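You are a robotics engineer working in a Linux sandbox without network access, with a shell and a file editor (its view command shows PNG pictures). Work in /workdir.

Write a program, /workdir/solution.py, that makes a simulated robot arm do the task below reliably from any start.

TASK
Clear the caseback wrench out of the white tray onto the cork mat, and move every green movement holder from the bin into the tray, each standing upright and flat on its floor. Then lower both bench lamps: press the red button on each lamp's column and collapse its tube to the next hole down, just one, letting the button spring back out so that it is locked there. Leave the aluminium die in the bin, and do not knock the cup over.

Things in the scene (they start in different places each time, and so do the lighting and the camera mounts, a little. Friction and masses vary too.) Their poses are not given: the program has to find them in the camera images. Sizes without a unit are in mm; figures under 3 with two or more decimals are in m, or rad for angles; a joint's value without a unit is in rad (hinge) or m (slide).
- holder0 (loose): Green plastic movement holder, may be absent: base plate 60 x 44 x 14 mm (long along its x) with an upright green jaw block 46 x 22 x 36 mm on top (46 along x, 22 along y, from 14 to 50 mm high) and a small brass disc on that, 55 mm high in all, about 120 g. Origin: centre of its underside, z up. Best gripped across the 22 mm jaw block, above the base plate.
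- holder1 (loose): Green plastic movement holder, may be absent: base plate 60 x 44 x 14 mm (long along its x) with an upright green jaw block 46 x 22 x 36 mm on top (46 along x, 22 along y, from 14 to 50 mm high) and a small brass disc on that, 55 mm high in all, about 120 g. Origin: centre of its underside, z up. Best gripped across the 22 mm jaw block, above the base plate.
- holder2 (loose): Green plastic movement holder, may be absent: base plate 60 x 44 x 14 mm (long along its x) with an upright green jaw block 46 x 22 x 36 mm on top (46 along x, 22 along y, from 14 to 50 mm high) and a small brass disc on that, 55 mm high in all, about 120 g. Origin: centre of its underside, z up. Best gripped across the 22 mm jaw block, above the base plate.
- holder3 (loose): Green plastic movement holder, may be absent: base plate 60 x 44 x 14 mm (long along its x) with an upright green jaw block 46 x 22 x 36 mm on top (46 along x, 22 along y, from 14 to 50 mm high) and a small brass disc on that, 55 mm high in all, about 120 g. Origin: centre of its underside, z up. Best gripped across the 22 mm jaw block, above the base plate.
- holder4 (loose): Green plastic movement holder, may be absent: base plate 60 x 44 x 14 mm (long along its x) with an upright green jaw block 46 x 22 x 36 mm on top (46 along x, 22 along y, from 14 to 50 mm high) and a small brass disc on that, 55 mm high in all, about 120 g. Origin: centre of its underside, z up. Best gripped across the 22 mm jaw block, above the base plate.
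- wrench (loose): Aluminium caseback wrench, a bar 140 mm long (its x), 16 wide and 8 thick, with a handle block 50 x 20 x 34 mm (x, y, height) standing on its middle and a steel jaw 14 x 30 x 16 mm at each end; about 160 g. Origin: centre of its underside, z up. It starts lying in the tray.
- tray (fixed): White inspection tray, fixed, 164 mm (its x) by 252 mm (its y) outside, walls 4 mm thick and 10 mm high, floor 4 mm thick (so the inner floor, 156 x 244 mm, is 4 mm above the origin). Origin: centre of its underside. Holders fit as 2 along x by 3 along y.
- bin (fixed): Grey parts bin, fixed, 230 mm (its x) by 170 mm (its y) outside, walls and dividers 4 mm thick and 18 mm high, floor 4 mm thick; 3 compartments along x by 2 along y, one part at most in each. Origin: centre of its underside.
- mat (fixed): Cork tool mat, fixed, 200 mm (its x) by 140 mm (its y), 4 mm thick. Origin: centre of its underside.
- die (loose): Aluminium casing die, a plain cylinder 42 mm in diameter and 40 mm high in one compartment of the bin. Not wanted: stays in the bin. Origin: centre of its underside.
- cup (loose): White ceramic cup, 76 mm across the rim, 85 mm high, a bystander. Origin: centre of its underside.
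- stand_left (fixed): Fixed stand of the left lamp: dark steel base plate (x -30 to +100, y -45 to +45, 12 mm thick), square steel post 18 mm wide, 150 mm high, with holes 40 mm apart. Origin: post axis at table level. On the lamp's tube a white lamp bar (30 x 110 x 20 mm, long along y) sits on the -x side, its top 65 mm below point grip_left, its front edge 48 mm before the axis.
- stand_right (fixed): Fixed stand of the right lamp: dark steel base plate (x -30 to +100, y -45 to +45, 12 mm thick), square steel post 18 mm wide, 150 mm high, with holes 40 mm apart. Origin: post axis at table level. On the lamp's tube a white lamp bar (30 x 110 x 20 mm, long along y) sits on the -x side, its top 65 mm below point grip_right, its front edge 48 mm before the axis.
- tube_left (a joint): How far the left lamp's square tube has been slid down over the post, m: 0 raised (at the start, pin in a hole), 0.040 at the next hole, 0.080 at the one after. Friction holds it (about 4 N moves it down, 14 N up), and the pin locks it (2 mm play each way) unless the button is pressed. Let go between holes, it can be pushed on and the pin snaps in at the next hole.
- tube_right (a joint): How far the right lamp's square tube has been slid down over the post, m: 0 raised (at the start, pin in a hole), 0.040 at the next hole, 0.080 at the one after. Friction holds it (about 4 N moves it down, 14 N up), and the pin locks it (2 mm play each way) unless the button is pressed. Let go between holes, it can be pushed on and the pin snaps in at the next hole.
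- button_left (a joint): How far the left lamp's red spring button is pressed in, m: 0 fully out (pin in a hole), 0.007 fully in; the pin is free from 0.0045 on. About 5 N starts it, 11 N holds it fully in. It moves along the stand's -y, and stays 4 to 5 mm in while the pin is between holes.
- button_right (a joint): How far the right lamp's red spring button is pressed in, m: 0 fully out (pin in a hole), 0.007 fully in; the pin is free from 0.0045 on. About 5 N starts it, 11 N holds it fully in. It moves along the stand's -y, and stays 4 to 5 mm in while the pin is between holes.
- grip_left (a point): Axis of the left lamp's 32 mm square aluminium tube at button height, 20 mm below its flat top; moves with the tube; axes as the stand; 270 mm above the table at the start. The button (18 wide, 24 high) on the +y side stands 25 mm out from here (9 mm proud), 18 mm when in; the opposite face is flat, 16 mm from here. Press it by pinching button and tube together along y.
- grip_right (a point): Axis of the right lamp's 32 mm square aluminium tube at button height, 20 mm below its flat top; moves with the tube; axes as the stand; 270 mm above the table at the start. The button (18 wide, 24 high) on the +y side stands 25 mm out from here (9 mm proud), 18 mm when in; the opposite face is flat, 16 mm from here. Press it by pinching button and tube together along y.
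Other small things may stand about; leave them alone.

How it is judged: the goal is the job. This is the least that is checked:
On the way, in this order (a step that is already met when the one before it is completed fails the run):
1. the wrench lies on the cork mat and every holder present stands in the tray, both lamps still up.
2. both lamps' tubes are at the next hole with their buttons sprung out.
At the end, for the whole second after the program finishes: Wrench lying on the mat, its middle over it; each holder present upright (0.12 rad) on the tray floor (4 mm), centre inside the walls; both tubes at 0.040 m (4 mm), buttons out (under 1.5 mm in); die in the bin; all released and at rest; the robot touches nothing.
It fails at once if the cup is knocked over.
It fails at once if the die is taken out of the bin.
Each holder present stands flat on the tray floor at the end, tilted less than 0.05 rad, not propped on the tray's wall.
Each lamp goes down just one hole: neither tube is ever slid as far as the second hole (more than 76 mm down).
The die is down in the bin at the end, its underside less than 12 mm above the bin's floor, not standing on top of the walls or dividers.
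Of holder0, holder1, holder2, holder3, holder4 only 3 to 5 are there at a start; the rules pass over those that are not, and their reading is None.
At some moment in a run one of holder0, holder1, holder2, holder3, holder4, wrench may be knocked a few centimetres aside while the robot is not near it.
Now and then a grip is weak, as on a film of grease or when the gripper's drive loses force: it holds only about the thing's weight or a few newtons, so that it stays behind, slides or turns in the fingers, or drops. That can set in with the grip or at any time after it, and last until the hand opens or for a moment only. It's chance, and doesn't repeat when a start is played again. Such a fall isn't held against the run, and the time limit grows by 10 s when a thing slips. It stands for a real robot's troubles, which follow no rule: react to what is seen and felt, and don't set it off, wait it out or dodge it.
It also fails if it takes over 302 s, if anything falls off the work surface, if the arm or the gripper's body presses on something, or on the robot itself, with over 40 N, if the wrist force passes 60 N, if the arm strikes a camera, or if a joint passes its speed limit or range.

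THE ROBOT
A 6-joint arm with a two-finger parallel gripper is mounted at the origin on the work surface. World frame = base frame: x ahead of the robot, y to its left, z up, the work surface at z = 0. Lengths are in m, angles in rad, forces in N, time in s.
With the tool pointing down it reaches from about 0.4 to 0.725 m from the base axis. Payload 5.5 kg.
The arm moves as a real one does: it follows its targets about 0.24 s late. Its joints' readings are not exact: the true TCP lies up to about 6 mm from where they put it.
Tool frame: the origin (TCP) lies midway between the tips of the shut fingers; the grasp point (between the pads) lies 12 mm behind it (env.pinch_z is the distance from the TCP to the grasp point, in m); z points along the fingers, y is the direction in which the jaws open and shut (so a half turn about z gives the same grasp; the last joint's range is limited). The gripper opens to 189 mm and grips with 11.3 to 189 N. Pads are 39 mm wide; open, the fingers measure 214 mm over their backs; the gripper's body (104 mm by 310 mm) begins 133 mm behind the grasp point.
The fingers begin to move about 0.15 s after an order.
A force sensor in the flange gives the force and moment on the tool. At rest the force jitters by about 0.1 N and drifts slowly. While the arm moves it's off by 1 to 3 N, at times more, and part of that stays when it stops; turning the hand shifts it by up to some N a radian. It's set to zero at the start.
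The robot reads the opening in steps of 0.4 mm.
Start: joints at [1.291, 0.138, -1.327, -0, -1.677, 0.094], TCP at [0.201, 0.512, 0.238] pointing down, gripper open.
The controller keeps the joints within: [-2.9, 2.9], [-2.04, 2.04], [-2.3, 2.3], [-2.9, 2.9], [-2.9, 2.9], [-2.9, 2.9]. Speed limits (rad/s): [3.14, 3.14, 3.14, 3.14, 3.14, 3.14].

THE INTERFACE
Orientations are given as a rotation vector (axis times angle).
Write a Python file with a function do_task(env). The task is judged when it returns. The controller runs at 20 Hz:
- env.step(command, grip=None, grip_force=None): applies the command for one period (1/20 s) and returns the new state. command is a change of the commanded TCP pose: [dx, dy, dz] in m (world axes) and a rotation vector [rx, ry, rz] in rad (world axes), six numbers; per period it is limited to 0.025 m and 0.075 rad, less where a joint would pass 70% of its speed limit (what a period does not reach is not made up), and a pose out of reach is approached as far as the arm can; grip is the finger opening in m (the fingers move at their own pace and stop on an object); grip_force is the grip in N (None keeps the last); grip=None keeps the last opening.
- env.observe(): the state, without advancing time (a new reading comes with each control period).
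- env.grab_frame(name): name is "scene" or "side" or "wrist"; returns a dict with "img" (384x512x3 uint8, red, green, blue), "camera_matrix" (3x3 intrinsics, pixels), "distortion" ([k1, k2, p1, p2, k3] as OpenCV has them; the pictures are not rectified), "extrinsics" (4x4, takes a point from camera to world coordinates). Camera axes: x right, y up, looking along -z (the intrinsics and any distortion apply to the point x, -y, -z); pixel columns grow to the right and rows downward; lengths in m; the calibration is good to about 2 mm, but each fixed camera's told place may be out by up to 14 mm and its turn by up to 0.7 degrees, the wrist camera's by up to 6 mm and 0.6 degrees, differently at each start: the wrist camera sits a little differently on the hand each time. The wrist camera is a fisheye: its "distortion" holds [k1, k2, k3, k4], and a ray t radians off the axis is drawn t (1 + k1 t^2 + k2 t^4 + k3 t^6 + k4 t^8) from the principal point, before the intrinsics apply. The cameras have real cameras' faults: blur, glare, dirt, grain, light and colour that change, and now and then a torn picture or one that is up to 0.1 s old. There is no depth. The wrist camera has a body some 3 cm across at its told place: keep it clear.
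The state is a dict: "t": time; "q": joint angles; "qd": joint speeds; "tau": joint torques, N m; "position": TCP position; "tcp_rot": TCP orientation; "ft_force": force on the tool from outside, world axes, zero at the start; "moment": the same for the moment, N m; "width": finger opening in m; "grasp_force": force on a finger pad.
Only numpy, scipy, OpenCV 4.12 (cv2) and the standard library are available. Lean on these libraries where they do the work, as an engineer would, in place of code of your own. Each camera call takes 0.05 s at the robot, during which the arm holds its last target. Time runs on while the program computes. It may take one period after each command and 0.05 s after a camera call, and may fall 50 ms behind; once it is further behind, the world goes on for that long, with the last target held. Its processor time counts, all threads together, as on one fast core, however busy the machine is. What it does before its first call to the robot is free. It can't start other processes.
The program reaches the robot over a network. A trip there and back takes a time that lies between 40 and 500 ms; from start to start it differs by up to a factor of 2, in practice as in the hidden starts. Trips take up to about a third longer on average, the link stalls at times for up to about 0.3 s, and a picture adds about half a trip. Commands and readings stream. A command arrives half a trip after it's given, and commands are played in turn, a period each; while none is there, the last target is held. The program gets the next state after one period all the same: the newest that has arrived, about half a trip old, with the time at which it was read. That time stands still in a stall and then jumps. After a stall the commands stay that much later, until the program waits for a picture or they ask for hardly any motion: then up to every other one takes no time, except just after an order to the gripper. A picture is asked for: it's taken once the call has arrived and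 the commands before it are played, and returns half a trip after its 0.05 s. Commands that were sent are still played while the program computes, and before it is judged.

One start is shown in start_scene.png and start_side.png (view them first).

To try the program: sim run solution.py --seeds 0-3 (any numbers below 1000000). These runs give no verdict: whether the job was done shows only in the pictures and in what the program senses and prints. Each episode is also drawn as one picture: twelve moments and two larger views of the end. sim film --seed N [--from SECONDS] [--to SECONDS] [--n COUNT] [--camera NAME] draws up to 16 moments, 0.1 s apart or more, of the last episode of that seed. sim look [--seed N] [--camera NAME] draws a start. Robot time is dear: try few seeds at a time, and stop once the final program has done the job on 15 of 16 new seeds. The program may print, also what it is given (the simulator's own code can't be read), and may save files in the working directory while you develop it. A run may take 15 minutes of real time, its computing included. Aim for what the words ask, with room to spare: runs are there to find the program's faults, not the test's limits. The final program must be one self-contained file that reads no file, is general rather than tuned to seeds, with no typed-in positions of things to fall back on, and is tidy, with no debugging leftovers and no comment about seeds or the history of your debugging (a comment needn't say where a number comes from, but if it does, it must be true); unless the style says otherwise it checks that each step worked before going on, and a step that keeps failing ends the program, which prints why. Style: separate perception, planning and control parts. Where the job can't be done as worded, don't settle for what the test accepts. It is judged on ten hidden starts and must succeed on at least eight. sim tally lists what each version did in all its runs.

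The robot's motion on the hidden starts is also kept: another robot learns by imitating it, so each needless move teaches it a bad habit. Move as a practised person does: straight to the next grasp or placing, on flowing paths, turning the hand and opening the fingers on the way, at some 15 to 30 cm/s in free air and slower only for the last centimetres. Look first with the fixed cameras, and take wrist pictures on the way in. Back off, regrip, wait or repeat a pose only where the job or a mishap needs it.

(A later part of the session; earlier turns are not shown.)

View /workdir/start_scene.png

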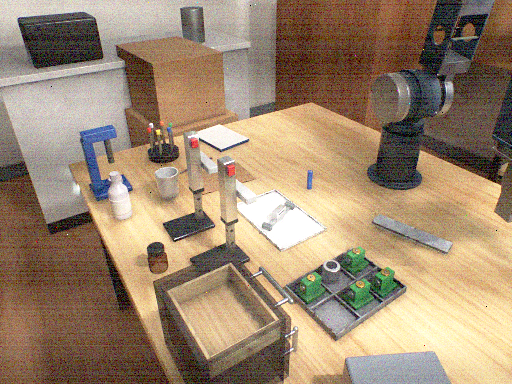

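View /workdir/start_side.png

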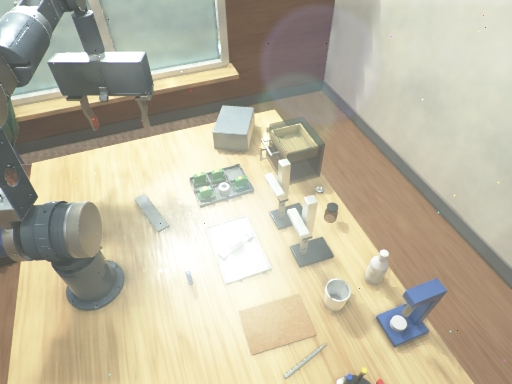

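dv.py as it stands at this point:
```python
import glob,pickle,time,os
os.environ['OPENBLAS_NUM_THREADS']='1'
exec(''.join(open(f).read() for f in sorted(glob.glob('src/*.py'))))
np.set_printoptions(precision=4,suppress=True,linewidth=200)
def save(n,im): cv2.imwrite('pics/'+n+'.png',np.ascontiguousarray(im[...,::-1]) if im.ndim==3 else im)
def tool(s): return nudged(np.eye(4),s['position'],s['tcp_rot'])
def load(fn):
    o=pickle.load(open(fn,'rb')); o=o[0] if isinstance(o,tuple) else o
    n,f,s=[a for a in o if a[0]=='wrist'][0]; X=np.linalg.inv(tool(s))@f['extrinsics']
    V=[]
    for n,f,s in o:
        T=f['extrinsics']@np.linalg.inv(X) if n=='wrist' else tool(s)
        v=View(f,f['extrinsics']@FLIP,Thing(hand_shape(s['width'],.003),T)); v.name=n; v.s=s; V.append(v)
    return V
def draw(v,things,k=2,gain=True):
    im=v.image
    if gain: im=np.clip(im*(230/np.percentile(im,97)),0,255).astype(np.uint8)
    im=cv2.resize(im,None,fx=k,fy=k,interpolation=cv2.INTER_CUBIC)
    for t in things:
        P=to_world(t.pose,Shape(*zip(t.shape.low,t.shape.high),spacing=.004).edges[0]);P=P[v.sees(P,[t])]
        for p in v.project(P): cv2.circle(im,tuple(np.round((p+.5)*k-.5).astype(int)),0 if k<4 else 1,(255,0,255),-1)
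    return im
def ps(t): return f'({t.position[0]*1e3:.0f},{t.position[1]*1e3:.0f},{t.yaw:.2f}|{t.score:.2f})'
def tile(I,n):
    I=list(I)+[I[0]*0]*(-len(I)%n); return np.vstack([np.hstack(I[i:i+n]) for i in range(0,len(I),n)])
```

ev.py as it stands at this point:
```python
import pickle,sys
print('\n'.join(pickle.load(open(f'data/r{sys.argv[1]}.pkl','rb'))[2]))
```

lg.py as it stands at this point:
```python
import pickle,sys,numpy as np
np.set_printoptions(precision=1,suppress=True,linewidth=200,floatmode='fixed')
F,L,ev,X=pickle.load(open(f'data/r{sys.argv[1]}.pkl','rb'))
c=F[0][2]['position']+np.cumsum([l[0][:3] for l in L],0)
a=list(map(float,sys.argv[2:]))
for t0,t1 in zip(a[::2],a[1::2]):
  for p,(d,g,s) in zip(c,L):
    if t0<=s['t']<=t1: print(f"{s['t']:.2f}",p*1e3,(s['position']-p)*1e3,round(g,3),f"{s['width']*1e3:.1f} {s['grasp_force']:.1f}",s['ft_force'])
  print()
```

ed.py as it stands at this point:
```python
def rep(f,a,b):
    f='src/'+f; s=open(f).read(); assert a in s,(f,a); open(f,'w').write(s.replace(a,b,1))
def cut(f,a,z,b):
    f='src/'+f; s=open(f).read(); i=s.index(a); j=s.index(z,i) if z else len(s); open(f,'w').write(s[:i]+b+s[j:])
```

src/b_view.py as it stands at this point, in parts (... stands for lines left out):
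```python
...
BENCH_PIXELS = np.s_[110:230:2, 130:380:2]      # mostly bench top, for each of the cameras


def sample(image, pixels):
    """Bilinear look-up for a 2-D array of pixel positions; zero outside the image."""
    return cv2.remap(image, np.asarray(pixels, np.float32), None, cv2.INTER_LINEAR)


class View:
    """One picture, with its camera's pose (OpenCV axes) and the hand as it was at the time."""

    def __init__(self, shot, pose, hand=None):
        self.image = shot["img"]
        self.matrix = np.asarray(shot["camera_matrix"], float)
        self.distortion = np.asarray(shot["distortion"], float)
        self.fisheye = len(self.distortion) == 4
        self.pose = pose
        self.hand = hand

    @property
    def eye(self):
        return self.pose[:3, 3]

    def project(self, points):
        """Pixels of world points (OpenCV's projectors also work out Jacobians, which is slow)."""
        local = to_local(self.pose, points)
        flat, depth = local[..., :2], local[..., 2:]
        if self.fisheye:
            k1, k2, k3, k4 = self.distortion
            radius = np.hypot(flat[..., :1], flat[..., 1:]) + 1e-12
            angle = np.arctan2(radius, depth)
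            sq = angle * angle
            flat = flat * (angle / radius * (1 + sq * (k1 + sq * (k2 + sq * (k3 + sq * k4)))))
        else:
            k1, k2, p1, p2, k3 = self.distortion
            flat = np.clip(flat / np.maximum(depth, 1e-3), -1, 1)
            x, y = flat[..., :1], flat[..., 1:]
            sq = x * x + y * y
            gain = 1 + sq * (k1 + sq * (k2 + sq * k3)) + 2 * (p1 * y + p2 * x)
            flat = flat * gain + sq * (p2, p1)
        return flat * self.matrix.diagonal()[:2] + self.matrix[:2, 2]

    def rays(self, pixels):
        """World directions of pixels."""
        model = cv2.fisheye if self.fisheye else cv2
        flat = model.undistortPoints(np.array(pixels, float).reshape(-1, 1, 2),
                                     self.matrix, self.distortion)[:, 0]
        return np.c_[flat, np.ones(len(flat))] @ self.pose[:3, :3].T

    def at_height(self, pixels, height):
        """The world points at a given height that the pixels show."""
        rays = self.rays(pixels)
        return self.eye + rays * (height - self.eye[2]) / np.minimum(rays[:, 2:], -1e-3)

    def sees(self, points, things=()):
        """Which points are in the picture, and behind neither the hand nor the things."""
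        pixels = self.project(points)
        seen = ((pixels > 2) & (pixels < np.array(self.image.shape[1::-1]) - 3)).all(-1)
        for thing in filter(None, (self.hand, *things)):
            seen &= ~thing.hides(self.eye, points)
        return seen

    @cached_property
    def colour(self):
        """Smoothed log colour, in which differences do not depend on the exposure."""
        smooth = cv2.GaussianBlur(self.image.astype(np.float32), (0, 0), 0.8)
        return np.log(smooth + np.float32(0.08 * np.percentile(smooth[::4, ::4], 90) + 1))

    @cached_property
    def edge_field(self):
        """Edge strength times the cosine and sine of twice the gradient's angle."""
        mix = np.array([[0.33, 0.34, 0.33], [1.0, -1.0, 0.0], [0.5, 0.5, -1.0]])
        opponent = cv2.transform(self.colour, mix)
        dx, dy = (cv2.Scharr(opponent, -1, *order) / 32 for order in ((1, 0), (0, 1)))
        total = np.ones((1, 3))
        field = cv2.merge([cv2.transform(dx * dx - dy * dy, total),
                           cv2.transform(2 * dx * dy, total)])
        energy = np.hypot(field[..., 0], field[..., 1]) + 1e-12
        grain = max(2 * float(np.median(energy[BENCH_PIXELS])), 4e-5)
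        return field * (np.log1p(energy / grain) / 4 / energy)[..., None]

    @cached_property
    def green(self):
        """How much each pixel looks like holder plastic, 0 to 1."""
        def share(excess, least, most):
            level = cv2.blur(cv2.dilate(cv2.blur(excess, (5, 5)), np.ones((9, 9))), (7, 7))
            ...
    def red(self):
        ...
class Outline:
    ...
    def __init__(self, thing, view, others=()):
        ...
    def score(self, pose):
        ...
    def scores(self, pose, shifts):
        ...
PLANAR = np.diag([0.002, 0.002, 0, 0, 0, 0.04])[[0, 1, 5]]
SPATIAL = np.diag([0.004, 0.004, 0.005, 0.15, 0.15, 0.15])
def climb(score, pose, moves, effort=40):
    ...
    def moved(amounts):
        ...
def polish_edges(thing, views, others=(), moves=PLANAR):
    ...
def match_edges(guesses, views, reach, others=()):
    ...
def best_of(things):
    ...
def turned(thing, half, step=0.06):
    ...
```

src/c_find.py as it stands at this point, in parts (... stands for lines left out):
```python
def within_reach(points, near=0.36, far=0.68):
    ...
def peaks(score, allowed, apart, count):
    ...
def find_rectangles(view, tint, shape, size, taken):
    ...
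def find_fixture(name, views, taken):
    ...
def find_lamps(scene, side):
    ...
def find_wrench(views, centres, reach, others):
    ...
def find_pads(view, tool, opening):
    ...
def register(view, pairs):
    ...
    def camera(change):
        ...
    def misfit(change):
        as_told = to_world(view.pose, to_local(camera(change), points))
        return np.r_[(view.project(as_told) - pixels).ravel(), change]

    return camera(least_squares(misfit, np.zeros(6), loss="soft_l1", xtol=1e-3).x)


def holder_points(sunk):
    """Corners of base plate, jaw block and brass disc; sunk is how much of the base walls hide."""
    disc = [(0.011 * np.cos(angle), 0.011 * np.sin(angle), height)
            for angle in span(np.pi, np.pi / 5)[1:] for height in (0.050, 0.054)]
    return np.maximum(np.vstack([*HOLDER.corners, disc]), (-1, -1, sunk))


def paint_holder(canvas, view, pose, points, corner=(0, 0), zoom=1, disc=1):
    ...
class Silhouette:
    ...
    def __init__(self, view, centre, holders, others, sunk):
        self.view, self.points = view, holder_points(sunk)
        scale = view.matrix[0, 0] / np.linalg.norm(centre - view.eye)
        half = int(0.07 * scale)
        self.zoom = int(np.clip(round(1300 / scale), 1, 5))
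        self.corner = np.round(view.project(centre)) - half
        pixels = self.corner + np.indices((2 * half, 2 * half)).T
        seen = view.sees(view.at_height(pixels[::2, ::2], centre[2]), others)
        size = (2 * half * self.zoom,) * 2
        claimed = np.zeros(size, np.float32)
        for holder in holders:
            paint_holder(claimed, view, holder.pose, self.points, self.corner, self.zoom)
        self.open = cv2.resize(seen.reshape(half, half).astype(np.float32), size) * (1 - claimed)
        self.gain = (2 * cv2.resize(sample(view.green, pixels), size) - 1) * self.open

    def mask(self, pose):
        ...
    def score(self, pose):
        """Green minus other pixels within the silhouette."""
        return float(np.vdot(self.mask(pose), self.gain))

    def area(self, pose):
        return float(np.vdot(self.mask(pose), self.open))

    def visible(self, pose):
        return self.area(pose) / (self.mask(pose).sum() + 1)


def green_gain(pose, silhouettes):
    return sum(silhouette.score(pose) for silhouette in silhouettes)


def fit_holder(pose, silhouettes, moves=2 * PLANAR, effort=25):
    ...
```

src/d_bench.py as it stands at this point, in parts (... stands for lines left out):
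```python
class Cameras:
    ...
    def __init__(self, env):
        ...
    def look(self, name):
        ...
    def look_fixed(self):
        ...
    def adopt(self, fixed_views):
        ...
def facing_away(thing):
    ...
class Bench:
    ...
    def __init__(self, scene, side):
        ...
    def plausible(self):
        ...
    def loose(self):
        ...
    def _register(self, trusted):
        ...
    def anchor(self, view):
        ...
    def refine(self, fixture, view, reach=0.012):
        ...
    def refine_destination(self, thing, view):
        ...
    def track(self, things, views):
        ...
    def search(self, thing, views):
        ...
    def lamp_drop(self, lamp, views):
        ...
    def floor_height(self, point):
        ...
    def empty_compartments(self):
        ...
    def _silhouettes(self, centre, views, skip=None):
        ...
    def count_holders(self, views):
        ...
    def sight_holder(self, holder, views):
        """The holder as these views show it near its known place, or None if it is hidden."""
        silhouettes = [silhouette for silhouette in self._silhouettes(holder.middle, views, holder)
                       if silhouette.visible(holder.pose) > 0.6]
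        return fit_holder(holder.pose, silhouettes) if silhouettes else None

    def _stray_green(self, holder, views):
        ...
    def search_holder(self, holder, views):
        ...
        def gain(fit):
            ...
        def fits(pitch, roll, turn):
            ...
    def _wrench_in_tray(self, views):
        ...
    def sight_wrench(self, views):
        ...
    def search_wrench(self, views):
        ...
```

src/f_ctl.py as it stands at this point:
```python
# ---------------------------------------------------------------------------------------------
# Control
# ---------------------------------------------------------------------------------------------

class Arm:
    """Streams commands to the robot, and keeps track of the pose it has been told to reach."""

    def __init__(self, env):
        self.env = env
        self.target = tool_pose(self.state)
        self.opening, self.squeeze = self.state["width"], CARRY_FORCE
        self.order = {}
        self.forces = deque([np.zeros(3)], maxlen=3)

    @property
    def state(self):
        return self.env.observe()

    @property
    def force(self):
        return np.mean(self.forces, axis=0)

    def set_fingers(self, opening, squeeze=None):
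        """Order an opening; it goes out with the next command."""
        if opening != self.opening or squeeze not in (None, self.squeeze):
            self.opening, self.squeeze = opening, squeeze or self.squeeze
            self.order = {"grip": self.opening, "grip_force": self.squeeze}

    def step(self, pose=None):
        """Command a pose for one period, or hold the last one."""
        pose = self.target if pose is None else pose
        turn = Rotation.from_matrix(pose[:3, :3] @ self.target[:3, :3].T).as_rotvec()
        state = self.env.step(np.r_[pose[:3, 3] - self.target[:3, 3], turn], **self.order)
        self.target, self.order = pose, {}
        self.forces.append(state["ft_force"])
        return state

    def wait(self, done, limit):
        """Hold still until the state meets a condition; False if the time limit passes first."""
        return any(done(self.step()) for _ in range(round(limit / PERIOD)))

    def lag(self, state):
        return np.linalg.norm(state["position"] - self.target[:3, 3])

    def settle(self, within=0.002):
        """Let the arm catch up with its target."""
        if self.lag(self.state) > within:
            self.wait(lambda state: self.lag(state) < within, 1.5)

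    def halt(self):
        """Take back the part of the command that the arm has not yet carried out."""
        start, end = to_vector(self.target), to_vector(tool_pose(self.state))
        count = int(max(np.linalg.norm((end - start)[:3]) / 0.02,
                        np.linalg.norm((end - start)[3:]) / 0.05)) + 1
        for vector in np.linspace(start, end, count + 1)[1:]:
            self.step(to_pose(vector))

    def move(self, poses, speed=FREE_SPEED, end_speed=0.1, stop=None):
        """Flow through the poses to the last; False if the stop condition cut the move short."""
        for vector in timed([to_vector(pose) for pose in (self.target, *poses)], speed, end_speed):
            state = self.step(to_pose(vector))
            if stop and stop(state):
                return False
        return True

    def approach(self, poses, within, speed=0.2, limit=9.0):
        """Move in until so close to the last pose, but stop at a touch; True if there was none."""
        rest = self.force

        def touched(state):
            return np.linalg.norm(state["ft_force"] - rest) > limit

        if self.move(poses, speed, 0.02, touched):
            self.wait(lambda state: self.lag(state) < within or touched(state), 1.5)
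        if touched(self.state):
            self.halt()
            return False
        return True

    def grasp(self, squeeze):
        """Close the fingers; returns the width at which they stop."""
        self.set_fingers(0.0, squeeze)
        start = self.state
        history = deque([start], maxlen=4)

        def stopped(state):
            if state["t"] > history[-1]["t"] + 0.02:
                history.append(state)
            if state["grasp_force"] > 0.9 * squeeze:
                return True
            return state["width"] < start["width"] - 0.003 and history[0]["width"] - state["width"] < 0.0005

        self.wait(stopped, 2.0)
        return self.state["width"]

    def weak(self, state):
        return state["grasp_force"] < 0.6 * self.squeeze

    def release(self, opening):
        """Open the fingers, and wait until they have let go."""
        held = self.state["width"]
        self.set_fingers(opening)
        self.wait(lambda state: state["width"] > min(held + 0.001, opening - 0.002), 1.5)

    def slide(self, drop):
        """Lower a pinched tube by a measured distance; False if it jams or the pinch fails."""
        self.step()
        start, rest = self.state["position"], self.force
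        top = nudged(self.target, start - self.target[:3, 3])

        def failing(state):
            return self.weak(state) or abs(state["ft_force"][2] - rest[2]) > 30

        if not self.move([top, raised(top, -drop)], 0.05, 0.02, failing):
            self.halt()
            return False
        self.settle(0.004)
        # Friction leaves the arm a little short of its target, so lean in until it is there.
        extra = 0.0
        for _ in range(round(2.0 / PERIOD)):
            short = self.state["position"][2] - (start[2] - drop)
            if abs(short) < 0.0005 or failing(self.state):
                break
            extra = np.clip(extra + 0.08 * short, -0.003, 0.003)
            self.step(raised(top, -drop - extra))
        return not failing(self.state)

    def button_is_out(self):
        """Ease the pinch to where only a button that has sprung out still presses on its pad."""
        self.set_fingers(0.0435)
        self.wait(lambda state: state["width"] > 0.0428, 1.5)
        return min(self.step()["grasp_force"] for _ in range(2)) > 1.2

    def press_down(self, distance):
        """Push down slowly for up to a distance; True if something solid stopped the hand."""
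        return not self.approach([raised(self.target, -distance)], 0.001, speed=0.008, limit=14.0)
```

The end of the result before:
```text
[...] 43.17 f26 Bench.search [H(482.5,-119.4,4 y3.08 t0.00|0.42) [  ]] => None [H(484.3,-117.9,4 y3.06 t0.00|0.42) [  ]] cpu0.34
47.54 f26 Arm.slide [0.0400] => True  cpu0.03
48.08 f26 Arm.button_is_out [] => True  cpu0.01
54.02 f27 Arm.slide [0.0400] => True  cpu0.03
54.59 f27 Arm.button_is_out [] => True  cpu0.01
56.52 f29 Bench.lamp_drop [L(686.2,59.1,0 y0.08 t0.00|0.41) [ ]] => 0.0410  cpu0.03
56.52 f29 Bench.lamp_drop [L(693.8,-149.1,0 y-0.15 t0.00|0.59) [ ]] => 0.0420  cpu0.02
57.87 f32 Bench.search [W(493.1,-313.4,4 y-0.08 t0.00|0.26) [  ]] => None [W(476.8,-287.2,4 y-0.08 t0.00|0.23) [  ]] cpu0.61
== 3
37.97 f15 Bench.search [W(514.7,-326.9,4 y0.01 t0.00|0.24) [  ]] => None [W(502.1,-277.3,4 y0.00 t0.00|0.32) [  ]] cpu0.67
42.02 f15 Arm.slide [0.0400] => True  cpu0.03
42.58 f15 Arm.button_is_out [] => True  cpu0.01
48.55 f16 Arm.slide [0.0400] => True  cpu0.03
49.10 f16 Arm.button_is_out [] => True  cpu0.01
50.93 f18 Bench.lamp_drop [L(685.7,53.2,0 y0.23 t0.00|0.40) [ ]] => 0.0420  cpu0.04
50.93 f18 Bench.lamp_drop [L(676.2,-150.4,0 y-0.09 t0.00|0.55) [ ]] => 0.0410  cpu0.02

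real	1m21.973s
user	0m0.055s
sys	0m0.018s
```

```bash
cd /workdir; cat >> dv.py <<'E'
def run(seed):
    F,L,ev,X=pickle.load(open(f'data/r{seed}.pkl','rb')); V=[]
    for n,f,s in F:
        told=f['extrinsics']@FLIP
        if n=='wrist': T=told@np.linalg.inv(X['told']); P=T@X['mount']
        else: T=tool(s); P=X['poses'].get(n,told)
        v=View(f,P,Thing(hand_shape(s['width'],.002),T)); v.name=n; v.s=s; V.append(v)
    S=dict(H=HOLDER,W=WRENCH,T=TRAY,M=MAT,B=BIN,L=LAMP_UP)
    return V,[Thing(S[k],p) for k,p in X['things']],ev
def crop(v,im,p,k=4,w=400,h=360):
    c=(v.project(p)+.5)*k; return cv2.getRectSubPix(im,(w,h),tuple(map(float,c)))
def gm(v,k=4): return cv2.resize(np.dstack([(v.green*255).astype(np.uint8)]*3),None,fx=k,fy=k)
E
cat > t5.py <<'E'
from dv import *
R=[]
for seed,idx in ((2,(7,8,9,10,15)),(2,(16,17,23,24,25)),(0,(18,19,20,22,26))):
    V,T,ev=run(seed); p=T[3].position+[0,-.03,0]
    R.append(np.hstack([crop(V[i],draw(V[i],[],4),p) for i in idx]));R.append(np.hstack([crop(V[i],gm(V[i]),p) for i in idx]))
save('a',np.vstack(R))
E
python3 t5.py; python3 ev.py 2 | grep sight_holder | grep -v None$ | cut -c1-130 | head -40; python3 ev.py 0 | awk '$1>50&&$1<66'; python3 lg.py 0 31.6 33 55.0 55.9
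```

View /workdir/pics/a.png

```text
13.64 f5 Bench.sight_holder [H(432.0,272.6,4 y-0.10 t0.00|0.00) []] => None  cpu0.01
13.64 f5 Bench.sight_holder [H(440.1,341.1,4 y-0.12 t0.00|0.00) []] => None  cpu0.00
13.64 f5 Bench.sight_holder [H(580.9,248.1,4 y-0.11 t0.00|0.00) []] => H(579.3,247.9,4 y-0.09 t0.00|0.80)  cpu0.01
21.97 f7 Bench.sight_holder [H(432.0,272.6,4 y-0.10 t0.00|0.00) []] => H(430.8,273.7,4 y-0.11 t0.00|0.70)  cpu0.02
21.97 f7 Bench.sight_holder [H(440.1,341.1,4 y-0.12 t0.00|0.00) []] => H(437.9,343.5,4 y-0.10 t0.00|0.73)  cpu0.01
21.97 f7 Bench.sight_holder [H(481.9,-117.4,4 y-0.09 t0.00|0.00) []] => H(485.0,-126.1,4 y-0.02 t0.00|-0.35)  cpu0.01
26.88 f11 Bench.sight_holder [H(508.8,-127.0,26 y-1.65 t1.72|0.24) []] => H(506.4,-124.7,26 y-1.67 t1.72|0.19)  cpu0.01
32.12 f15 Bench.sight_holder [H(488.9,-42.1,4 y-0.09 t0.00|0.00) []] => H(476.7,-200.1,4 y1.35 t0.00|0.01)  cpu0.02
32.12 f15 Bench.sight_holder [H(440.1,341.1,4 y-0.12 t0.00|0.00) []] => H(439.3,343.0,4 y-0.13 t0.00|0.78)  cpu0.01
32.12 f15 Bench.sight_holder [H(483.6,-117.1,4 y3.06 t0.00|0.64) []] => H(485.0,-115.8,4 y3.09 t0.00|-0.27)  cpu0.01
37.42 f19 Bench.sight_holder [H(512.7,-52.4,31 y-1.86 t1.74|0.41) []] => H(512.3,-47.3,31 y-1.92 t1.74|0.12)  cpu0.01
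37.42 f19 Bench.sight_holder [H(485.9,-115.4,4 y3.08 t0.00|0.42) []] => H(482.5,-119.4,4 y3.08 t0.00|0.66)  cpu0.01
41.85 f23 Bench.sight_holder [H(489.9,-42.0,4 y-0.09 t0.00|0.62) []] => H(485.4,-43.8,4 y-0.08 t0.00|0.20)  cpu0.01
41.85 f23 Bench.sight_holder [H(495.9,33.6,4 y-0.09 t0.00|0.00) []] => H(495.7,33.0,4 y-0.09 t0.00|0.60)  cpu0.01
41.85 f23 Bench.sight_holder [H(482.5,-119.4,4 y3.08 t0.00|0.42) []] => H(482.9,-121.3,4 y3.09 t0.00|0.24)  cpu0.01
56.61 f29 Bench.sight_holder [H(489.5,-42.1,4 y2.99 t0.00|0.55) [ ]] => H(491.6,-40.1,4 y2.98 t0.00|0.68)  cpu0.02
56.61 f29 Bench.sight_holder [H(495.7,33.0,4 y-0.09 t0.00|0.00) [ ]] => H(498.1,33.9,4 y-0.04 t0.00|0.61)  cpu0.01
56.61 f29 Bench.sight_holder [H(484.3,-117.9,4 y3.06 t0.00|0.42) [ ]] => H(485.5,-114.9,4 y3.01 t0.00|0.63)  cpu0.01
51.13 f17 Bench.sight_wrench [[]] => W(506.1,-298.7,4 y-0.13 t0.00|0.31)  cpu0.03
51.13 f17 Bench.sight_holder [H(529.5,-124.4,4 y-0.13 t0.00|0.00) []] => H(530.1,-124.2,4 y-0.09 t0.00|0.53)  cpu0.01
51.13 f17 Bench.sight_holder [H(535.7,-45.4,4 y-0.12 t0.00|0.00) []] => H(535.2,-44.2,4 y-0.11 t0.00|0.57)  cpu0.01
51.13 f17 Bench.sight_holder [H(461.2,-113.2,4 y-0.12 t0.00|0.00) []] => H(460.4,-112.1,4 y-0.06 t0.00|0.50)  cpu0.01
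51.13 f17 Bench.sight_holder [H(469.4,-37.2,4 y-0.13 t0.00|0.64) []] => None  cpu0.00
51.36 f18 Bench.sight_holder [H(469.4,-37.2,4 y-0.13 t0.00|0.64) []] => H(461.5,-21.4,4 y0.01 t0.00|0.77)  cpu0.02
52.26 f21 Bench.search [H(469.4,-37.2,4 y-0.13 t0.00|0.64) [  ]] => None [H(458.9,-23.4,4 y0.04 t0.00|0.59) [  ]] cpu0.38
52.26 f21 Planner.transfer [H(458.9,-23.4,4 y0.04 t0.00|0.59) ] => ax1 [0.459, -0.023, 0.031, 0.039, 0.0, 0.0]->[0.464, -0.037, 0.031, -0.124, 0.0, 0.0]  cpu0.05
52.26 f21 Planner.route [  0.0580 0.1500] => [  ]  cpu0.01
53.78 f22 Bench.sight_holder [H(530.1,-124.2,4 y-0.09 t0.00|0.00) []] => H(531.2,-125.8,4 y-0.14 t0.00|0.63)  cpu0.02
53.78 f22 Bench.sight_holder [H(535.2,-44.2,4 y-0.11 t0.00|0.00) []] => H(535.9,-45.6,4 y-0.16 t0.00|0.61)  cpu0.01
53.78 f22 Bench.sight_holder [H(460.4,-112.1,4 y-0.06 t0.00|0.00) []] => H(459.0,-113.3,4 y-0.07 t0.00|0.59)  cpu0.01
53.78 f22 Bench.sight_holder [H(458.9,-23.4,4 y0.04 t0.00|0.59) []] => H(456.4,-27.0,4 y0.06 t0.00|0.62)  cpu0.01
53.84 f22 Planner.transfer [H(456.4,-27.0,4 y0.06 t0.00|0.59) ] => ax1 [0.456, -0.027, 0.031, 0.062, 0.0, 0.0]->[0.464, -0.037, 0.031, -0.124, 0.0, 0.0]  cpu0.05
53.84 f22 Planner.route [  0.0580 0.0940 None] => [  ]  cpu0.01
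54.77 f22 Arm.approach [[  ] 0.0300] => True  cpu0.01
55.22 f22 Arm.grasp [15.0000] => 0.0218  cpu0.01
55.22 f22 Job.pick [H(456.4,-27.0,4 y0.06 t0.00|0.59) ax1 [0.456, -0.027, 0.031, 0.062, 0.0, 0.0]->[0.464, -0.037, 0.031, -0.124, 0.0, 0.0]] => True  cpu0.03
55.22 f22 Planner.route [  0.0220] => [  ]  cpu0.01
55.46 f22 Arm.halt [] => None  cpu0.00
55.62 f22 Arm.approach [[] 0.0080] => True  cpu0.00
55.91 f22 Job.place [H(456.4,-27.0,4 y0.06 t0.00|0.59) ax1 [0.456, -0.027, 0.031, 0.062, 0.0, 0.0]->[0.464, -0.037, 0.031, -0.124, 0.0, 0.0]] => None  cpu0.02
55.91 f22 Planner.transfer [H(456.4,-27.0,4 y0.06 t0.00|0.59) ] => ax1 [0.456, -0.027, 0.031, 0.062, 0.0, 0.0]->[0.464, -0.037, 0.031, -0.124, 0.0, 0.0]  cpu0.05
55.91 f22 Planner.route [  0.0438 0.1060] => [  ]  cpu0.01
57.05 f23 Bench.sight_holder [H(531.2,-125.8,4 y-0.14 t0.00|0.00) []] => H(531.5,-126.1,4 y-0.14 t0.00|0.64)  cpu0.02
57.05 f23 Bench.sight_holder [H(535.9,-45.6,4 y-0.16 t0.00|0.00) []] => H(536.0,-45.7,4 y-0.13 t0.00|0.66)  cpu0.01
57.05 f23 Bench.sight_holder [H(460.4,-112.1,4 y-0.06 t0.00|0.00) []] => H(458.5,-113.6,4 y-0.07 t0.00|0.63)  cpu0.01
57.05 f23 Bench.sight_holder [H(456.4,-27.0,4 y0.06 t0.00|0.59) []] => H(456.1,-26.0,4 y0.07 t0.00|0.63)  cpu0.01
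57.12 f23 Planner.transfer [H(456.1,-26.0,4 y0.07 t0.00|0.59) ] => ax1 [0.456, -0.026, 0.031, 0.071, 0.0, 0.0]->[0.464, -0.037, 0.031, -0.124, 0.0, 0.0]  cpu0.04
57.12 f23 Planner.route [  0.0580 0.0940 None] => [  ]  cpu0.01
58.03 f23 Arm.approach [[  ] 0.0300] => True  cpu0.02
58.48 f23 Arm.grasp [15.0000] => 0.0222  cpu0.01
58.48 f23 Job.pick [H(456.1,-26.0,4 y0.07 t0.00|0.59) ax1 [0.456, -0.026, 0.031, 0.071, 0.0, 0.0]->[0.464, -0.037, 0.031, -0.124, 0.0, 0.0]] => True  cpu0.03
58.48 f23 Planner.route [  0.0220] => [  ]  cpu0.01
60.17 f24 Bench.refine [T(500.0,-41.0,0 y-0.12 t0.00|0.62)  0.0060] => True [T(500.4,-41.1,0 y-0.12 t0.00|0.62)  0.0060] cpu0.02
60.17 f24 Bench.sight_holder [H(531.5,-126.1,4 y-0.14 t0.00|0.00) []] => H(531.6,-125.3,4 y-0.11 t0.00|0.60)  cpu0.01
60.17 f24 Bench.sight_holder [H(536.0,-45.7,4 y-0.13 t0.00|0.00) []] => H(535.7,-45.9,4 y-0.14 t0.00|0.63)  cpu0.01
60.17 f24 Bench.sight_holder [H(460.4,-112.1,4 y-0.06 t0.00|0.00) []] => H(460.7,-113.0,4 y-0.12 t0.00|0.52)  cpu0.01
60.17 f24 Planner.placing [H(464.3,-36.5,79 y-0.12 t0.00|0.59) Grip(point=(0, 0, 0.039), axis=1, width=0.022, opening=0.058, cost=0.0) ] => ax1 [0.464, -0.037, 0.106, -0.124, 0.0, 0.0]->[0.465, -0.037, 0.031, -0.125, 0.0, 0.0]  cpu0.01
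60.22 f24 Planner.route [  0.0220 0.0940 H(464.3,-36.5,79 y-0.12 t0.00|0.59)] => [  ]  cpu0.01
61.22 f24 Arm.approach [[  ] 0.0080] => True  cpu0.01
61.52 f24 Job.place [H(456.1,-26.0,4 y0.07 t0.00|0.59) ax1 [0.456, -0.026, 0.031, 0.071, 0.0, 0.0]->[0.464, -0.037, 0.031, -0.124, 0.0, 0.0]] => None  cpu0.12
61.52 f24 Planner.route [  0.0438 0.2000] => [  ]  cpu0.01
63.47 f25 Bench.sight_wrench [[]] => W(506.4,-297.7,4 y-0.12 t0.00|0.54)  cpu0.02
63.47 f25 Bench.sight_holder [H(531.6,-125.3,4 y-0.11 t0.00|0.00) []] => H(530.2,-123.8,4 y-0.13 t0.00|0.60)  cpu0.01
63.47 f25 Bench.sight_holder [H(535.7,-45.9,4 y-0.14 t0.00|0.00) []] => H(533.8,-43.9,4 y-0.13 t0.00|0.50)  cpu0.01
63.47 f25 Bench.sight_holder [H(460.7,-113.0,4 y-0.12 t0.00|0.00) []] => H(460.2,-112.0,4 y-0.08 t0.00|0.48)  cpu0.01
63.47 f25 Bench.sight_holder [H(464.7,-36.6,4 y-0.12 t0.00|0.59) []] => None  cpu0.00
63.67 f26 Bench.sight_holder [H(464.7,-36.6,4 y-0.12 t0.00|0.59) []] => H(474.1,-30.7,4 y-0.18 t0.00|0.81)  cpu0.01
64.54 f29 Bench.search [H(464.7,-36.6,4 y-0.12 t0.00|0.59) [  ]] => None [H(471.8,-34.3,4 y3.00 t0.00|0.63) [  ]] cpu0.36
64.54 f29 Bench.refine [L(699.8,20.8,0 y-0.17 t0.00|0.36) ] => True [L(696.6,20.9,0 y-0.15 t0.00|0.36) ] cpu0.01
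31.62 [590.6 360.3  31.0] [-0.1  0.7  2.6] 0.0 58.1 0.0 [ 3.7 -3.7  0.3]
31.70 [590.6 360.3  31.0] [-0.2  0.7  1.6] 0.0 46.0 0.0 [ 4.3 -3.5  0.0]
31.74 [590.6 360.3  31.0] [-0.1  0.7  1.3] 0.0 35.1 0.0 [ 4.0 -3.4  0.3]
31.79 [590.6 360.3  31.0] [-0.1  0.6  1.1] 0.0 22.2 28.7 [ 2.8 -2.7 -1.3]
31.82 [590.6 360.3  32.4] [-0.1  0.6 -0.4] 0.0 21.8 14.6 [ 4.1 -5.9  4.6]
31.82 [590.6 360.3  34.5] [-0.1  0.7 -2.5] 0.0 21.8 14.6 [ 4.1 -5.9  4.6]
31.82 [590.6 360.1  38.6] [-0.1  0.8 -6.7] 0.0 21.8 14.6 [ 4.1 -5.9  4.6]
31.98 [590.4 359.6  44.5] [  0.1   1.3 -12.6] 0.0 21.8 14.9 [ 4.5 -3.7  1.5]
32.05 [590.1 358.6  52.0] [  0.4   2.4 -20.3] 0.0 21.8 10.6 [ 4.0 -5.4  1.3]
32.10 [589.5 356.6  61.1] [  1.0   4.3 -29.5] 0.0 21.8 10.4 [ 4.3 -5.1  1.2]
32.15 [588.5 353.2  71.5] [  2.0   7.7 -39.9] 0.0 21.8 10.4 [ 4.5 -5.1  1.4]
32.19 [586.9 347.9  82.9] [  3.6  13.1 -51.3] 0.0 21.8 10.4 [ 4.0 -4.9  1.3]
32.25 [584.6 340.4  94.2] [  6.0  20.4 -62.5] 0.0 21.8 10.4 [ 4.1 -3.5 -0.6]
32.30 [581.9 331.4 104.2] [  8.7  29.3 -72.6] 0.0 21.8 10.4 [ 6.2 -2.7 -0.4]
32.34 [578.8 321.2 112.9] [ 10.9  38.8 -81.3] 0.0 21.8 10.4 [ 6.3 -2.3 -0.1]
32.39 [575.4 310.1 120.3] [ 12.1  48.2 -88.0] 0.0 21.8 10.4 [ 3.7 -3.8 -5.2]
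32.45 [571.8 298.4 126.5] [ 14.1  58.9 -89.4] 0.0 21.8 10.4 [ 3.4 -3.9 -4.9]
32.48 [568.1 286.2 131.7] [ 17.7  70.9 -90.1] 0.0 21.8 10.4 [ 3.7 -1.8 -2.8]
32.54 [564.3 273.7 136.1] [ 21.7  82.2 -84.3] 0.0 21.8 10.4 [ 4.2 -1.7 -2.0]
32.59 [560.5 261.0 139.6] [ 25.5  92.4 -77.8] 0.0 15.2 0.0 [ 4.1 -2.7 -0.4]
32.65 [560.5 261.0 139.6] [ 24.8  87.4 -65.4] 0.058 4.7 0.0 [ 3.7 -3.5 -1.6]
32.69 [560.5 261.0 139.6] [ 24.6  83.1 -55.9] 0.058 1.9 0.0 [ 3.1 -2.5 -1.2]
32.75 [560.5 261.0 139.6] [ 25.0  76.2 -41.8] 0.058 0.4 0.0 [ 6.3 -1.8  3.7]
32.78 [560.5 261.0 139.6] [ 24.3  71.1 -34.9] 0.058 0.4 0.0 [ 5.3 -2.0  3.2]
32.85 [560.5 261.0 139.6] [ 21.2  58.7 -23.4] 0.058 0.4 0.0 [ 4.2 -3.2  0.8]
32.88 [560.5 261.0 139.6] [ 19.2  51.7 -18.5] 0.058 0.4 0.0 [ 5.4 -3.5  0.8]
32.95 [560.5 261.0 139.6] [ 15.0  37.1 -10.1] 0.058 0.4 0.0 [ 4.4 -5.6  0.8]
33.00 [560.5 261.0 139.6] [12.2 27.3 -5.0] 0.058 0.4 0.0 [ 3.0 -6.8  2.0]

55.00 [456.4 -27.1  31.0] [0.2 0.1 3.2] 0.0 58.1 0.0 [ 3.8 -3.6 -0.4]
55.06 [456.4 -27.1  31.0] [0.1 0.1 2.2] 0.0 55.8 0.0 [ 3.4 -3.5 -0.4]
55.12 [456.4 -27.1  31.0] [0.2 0.1 1.6] 0.0 43.7 0.0 [ 3.9 -3.9  0.0]
55.17 [456.4 -27.1  31.0] [0.2 0.1 1.2] 0.0 30.4 0.0 [ 4.1 -3.7  0.1]
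55.22 [456.4 -27.1  31.0] [0.2 0.1 1.0] 0.0 21.8 13.9 [ 3.4 -2.6  1.2]
55.26 [456.4 -27.1  32.4] [ 0.2  0.1 -0.4] 0.0 21.8 15.0 [ 2.5 -4.4  6.1]
55.31 [456.4 -27.1  34.3] [ 0.2  0.1 -2.4] 0.0 21.8 15.0 [ 3.1 -4.4  6.2]
55.36 [456.4 -27.1  38.3] [ 0.2  0.1 -6.4] 0.0 21.8 14.9 [ 4.0 -4.0  1.0]
55.42 [456.4 -27.1  43.9] [  0.4   0.1 -12.2] 0.0 21.8 3.4 [ 3.9 -4.0  0.2]
55.46 [456.8 -26.9  31.7] [0.1 0.0 0.0] 0.0 21.8 2.9 [ 4.0 -3.8  0.0]
55.51 [456.6 -27.0  31.4] [0.3 0.1 0.4] 0.0 21.8 2.8 [ 3.8 -4.0 -0.1]
55.57 [456.4 -27.1  31.0] [0.5 0.1 0.8] 0.0 21.8 2.8 [ 5.3 -3.8 -0.1]
55.62 [456.4 -27.1  31.0] [-0.8  0.1  0.8] 0.0 21.8 2.8 [ 5.2 -4.3  0.1]
55.67 [456.4 -27.1  31.0] [-2.4 -0.0  0.9] 0.044 21.8 2.8 [ 2.8 -4.7  0.7]
55.72 [456.4 -27.1  31.0] [-2.5 -0.0  1.0] 0.044 21.8 2.8 [ 3.9 -4.3  0.5]
55.77 [456.4 -27.1  31.0] [-2.5 -0.1  0.9] 0.044 21.8 2.8 [ 3.9 -4.6 -0.1]
55.81 [456.4 -27.1  31.0] [-2.5 -0.0  0.9] 0.044 21.8 2.8 [ 4.1 -4.6  0.1]
55.84 [456.4 -27.1  31.0] [-2.5 -0.0  0.9] 0.044 21.8 2.8 [ 4.3 -4.6  0.5]
```

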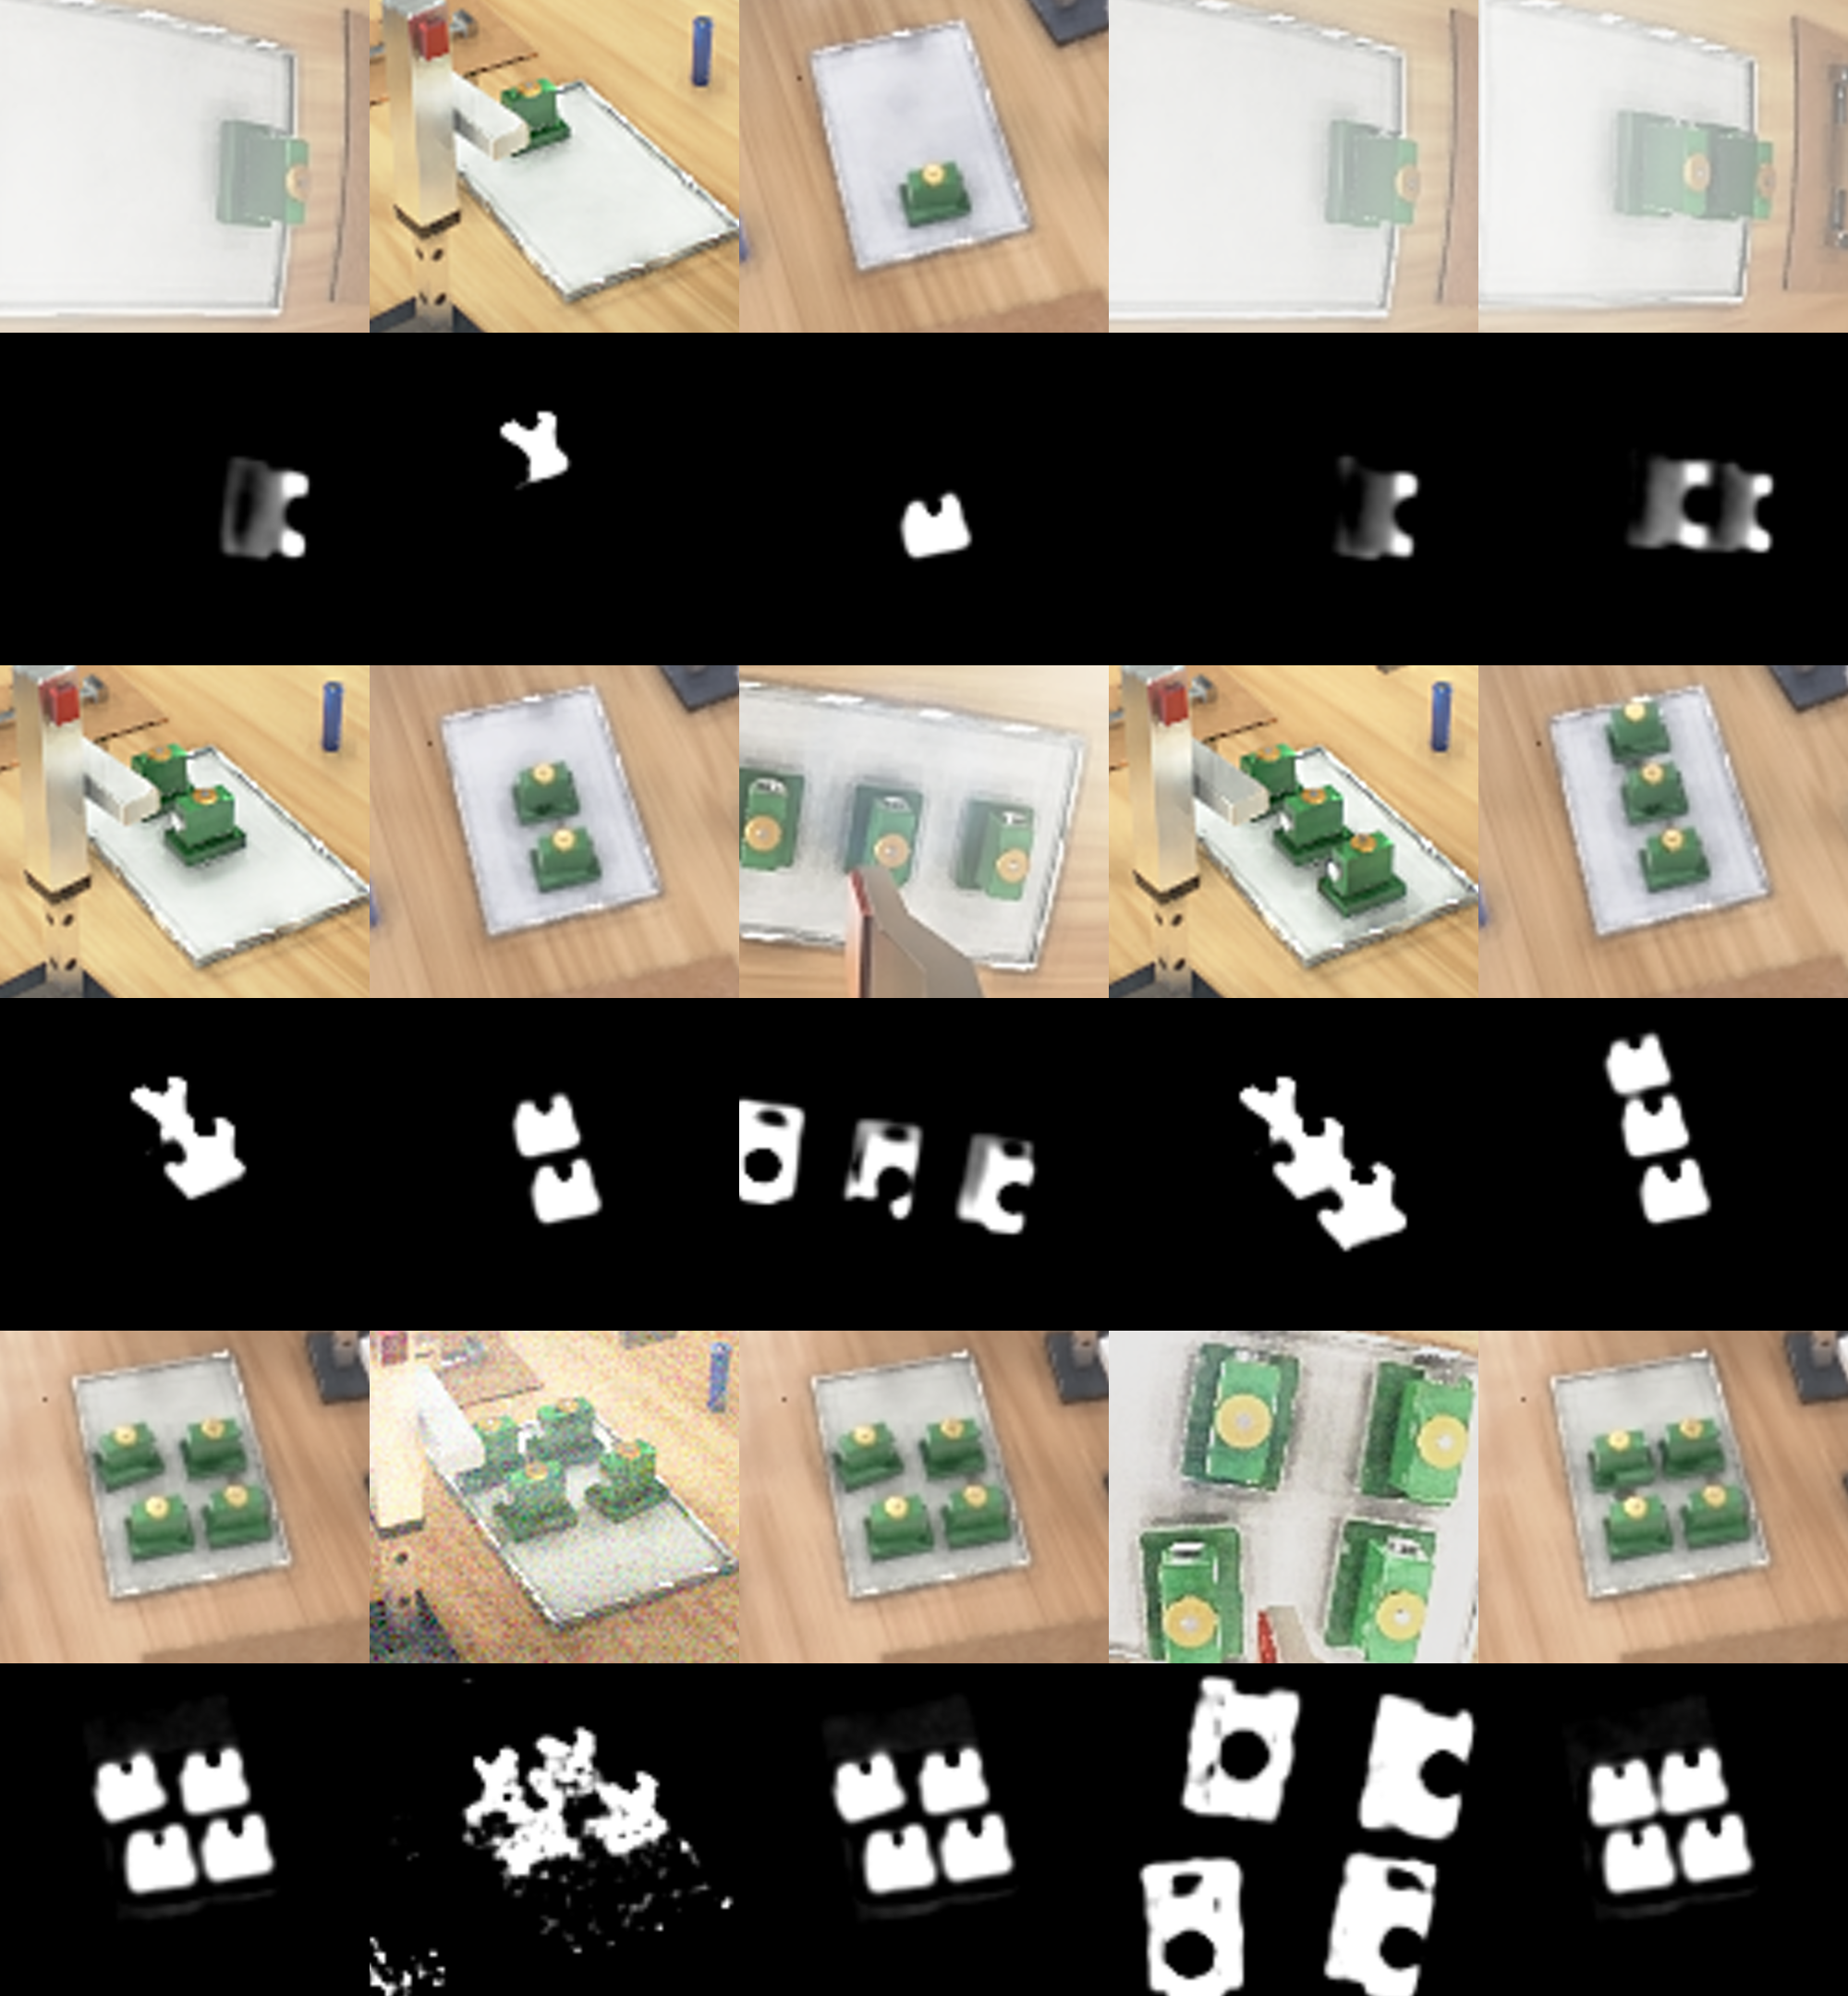

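```bash
cd /workdir; python3 - <<'E'
from ed import *
cut('b_view.py',"    @cached_property\n    def green","    @cached_property\n    def red",'''    @cached_property
    def green_excess(self):
        """Log ratio of green to the other colours, near zero for wood and for greys."""
        red, green, blue = cv2.split(self.colour)
        neutral = 0.6 * red + 0.4 * blue
        green = green - np.median((green - neutral)[BENCH_PIXELS])
        return np.clip(np.minimum(green - neutral, 2 * (green - np.maximum(red, blue)) + 0.1), 0, 1)

    @cached_property
    def green(self):
        return greenness(self.green_excess, 0.16)

''')
rep('b_view.py',"class View:",'''def greenness(excess, faintest):
    """How much each pixel looks like holder plastic, 0 to 1, judged by the greenest patch nearby."""
    level = cv2.blur(cv2.dilate(cv2.blur(excess, (5, 5)), np.ones((7, 7))), (5, 5))
    return np.clip(4 * excess / np.clip(level, faintest, 0.6) - 0.8, 0, 1).astype(np.float32)


class View:''')
rep('c_find.py',"(0.011 * np.cos(angle), 0.011 * np","(0.012 * np.cos(angle), 0.012 * np")
cut('c_find.py',"        self.gain = (2","    def mask",'''        excess = sample(view.green_excess, pixels)
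        ground = min(np.percentile(excess, 40), 0.06)
        self.clarity = float(np.clip((np.percentile(excess, 97) - ground) / 0.25, 0.1, 1))
        green = greenness(excess - np.float32(ground), max(0.06, 0.16 * self.clarity))
        self.gain = (2 * cv2.resize(green, size) - 1) * self.open

''')
rep('c_find.py',"return float(np.vdot(self.mask(pose), self.gain))","return self.clarity * float(np.vdot(self.mask(pose), self.gain))")
rep('c_find.py',"return float(np.vdot(self.mask(pose), self.open))","return self.clarity * float(np.vdot(self.mask(pose), self.open))")
rep('c_find.py',"    def visible(self, pose):\n",'    def visible(self, pose):\n        """The share of the holder that shows, marked down for glare."""\n')
rep('c_find.py',"within the silhouette.","within the silhouette, marked down for glare.")
cut('c_find.py',"def holder_points","def holder_points","")
rep('d_bench.py',"visible(holder.pose) > 0.6","visible(holder.pose) > 0.5")
rep('f_ctl.py',"0.6 * self.squeeze","0.8 * self.squeeze")
E
cat > t6.py <<'E'
from dv import *
import sys
for seed in sys.argv[1:]:
    V,T,ev=run(seed); b=Bench.__new__(Bench); b.lamps=[Thing(lamp_shape(.04),t.pose) for t in T[:2]]; b.bin,b.tray,b.mat,b.wrench=T[2:6]; b.holders=T[6:]
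    pre=[v for v in V if v.name=='wrist' and abs(v.hand.position[2]-.25)<.015 and .45<v.hand.position[0]<.56][-1]
    for v in [[v for v in V if v.name==n][-1] for n in ('scene','side')]+[pre]:
        t=match_edges([b.tray],[v],.012,b.lamps+b.holders); o=f'{seed} {v.name:5} tray {((t.position-b.tray.position)[:2]*1e3).round(1)} '
        for h in b.holders:
            f=b.sight_holder(h,[v]); o+=f' | {((f.position-h.position)[:2]*1e3).round(1)} {f.score:.2f}' if f else ' | -'
        print(o)
    L=pickle.load(open(f'data/r{seed}.pkl','rb'))[1]
    print('   low force',[(round(s['t'],1),round(s['grasp_force'],1)) for c,g,s in L if g==0 and .018<s['width']<.0235 and s['grasp_force']<13.5][:12])
E
python3 t6.py 0 1 2 3 6 7
```

```text
0 scene tray [-0.5 -0.1]  | [-1.1 -2. ] 0.75 | [-2.2 -4.8] 0.68 | [-1.4 -1.6] 0.69 | [-4.6 -8.3] 0.71
0 side  tray [ 1.1 -2.4]  | [5.6 6.2] 0.77 | [5.7 3.7] 0.73 | [5.7 6.6] 0.79 | [1.5 2.3] 0.82
0 wrist tray [-0.6  1.5]  | [0.1 0.2] 0.82 | [-0.1  0.1] 0.79 | [-0.  -0.2] 0.58 | [-6.   0.2] 0.76
   low force [(32.0, 10.6), (32.1, 10.4), (32.1, 10.4), (32.2, 10.4), (32.2, 10.4), (32.3, 10.4), (32.3, 10.4), (32.4, 10.4), (32.5, 10.4), (32.5, 10.4), (32.5, 10.4), (55.4, 3.4)]
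1 scene tray [-4.1  4. ]  | [-0.5 -5.3] 0.86 | [-2.1 -3.1] 0.73 | [0.2 0.3] 0.79 | -
1 side  tray [-1.6  0.1]  | [3.3 4.9] 0.73 | [1.7 6.2] 0.75 | [3.3 5.8] 0.76 | [2.8 6.3] 0.72
1 wrist tray [-0.4  1.9]  | [-0.3  0. ] 0.77 | - | [ 0.3 -0.2] 0.73 | [-0.7 -0.2] 0.81
   low force []
2 scene tray [0.7 3.1]  | [0. 0.] 0.68 | [ 0.7 -2. ] 0.67 | [-0.8  3. ] 0.66
2 side  tray [ 1.1 -0.3]  | [2.6 3.5] 0.82 | [3.4 3.1] 0.78 | [1.7 3. ] 0.78
2 wrist tray [0.5 2.6]  | - | [ 0.3 -0.3] 0.82 | [-1.5 -2.1] 0.79
   low force []
3 scene tray [1.3 2.6]  | [ 0.6 -2.2] 0.70 | [ 1.  -2.5] 0.69 | [2.4 2.1] 0.70
3 side  tray [ 0.4 -0.8]  | [3.  5.2] 0.85 | [3.3 2.8] 0.90 | [2.8 6.9] 0.83
3 wrist tray [2.9 5.3]  | [-0.9 -0.9] 0.79 | [-0.2 -0. ] 0.79 | [-2.2  0.6] 0.80
   low force [(6.2, 12.8), (8.4, 11.3), (23.0, 2.3)]
6 scene tray [-2.9  3.3]  | [ 1.  -3.6] 0.68 | [ 3.  -0.5] 0.72 | [ 0.4 -2.9] 0.68 | -
6 side  tray [-3.3  1.1]  | [3.8 1.6] 0.83 | [5.4 4.8] 0.79 | [4.1 4.7] 0.79 | [5.2 4.6] 0.76
6 wrist tray [-4.3  4.4]  | [-0.6  0.9] 0.59 | [-0.5 -1.3] 0.79 | - | [ 1.  -1.3] 0.82
   low force [(6.6, 0.2), (44.7, 4.6), (44.8, 2.7), (44.8, 2.7), (44.9, 2.6), (45.0, 2.6), (45.0, 2.6), (45.0, 2.6), (45.1, 2.5), (45.1, 2.6), (45.2, 2.6), (45.2, 2.6)]
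7 scene tray [3.3 5.1]  | - | [-3.3 -2.6] 0.80 | [ 0.2 -2.5] 0.77 | [-3.4 -5.2] 0.71
7 side  tray [ 1.2 -0.3]  | [1.8 5. ] 0.81 | [4.5 4. ] 0.78 | [7.7 5.6] 0.85 | [3.7 3.3] 0.78
7 wrist tray [-0.6  0.2]  | [-1.8 -2.3] 0.72 | [-1.8 -0.8] 0.63 | [-0.8 -0.9] 0.84 | [-3.  -1.7] 0.76
   low force [(5.9, 3.5)]
```

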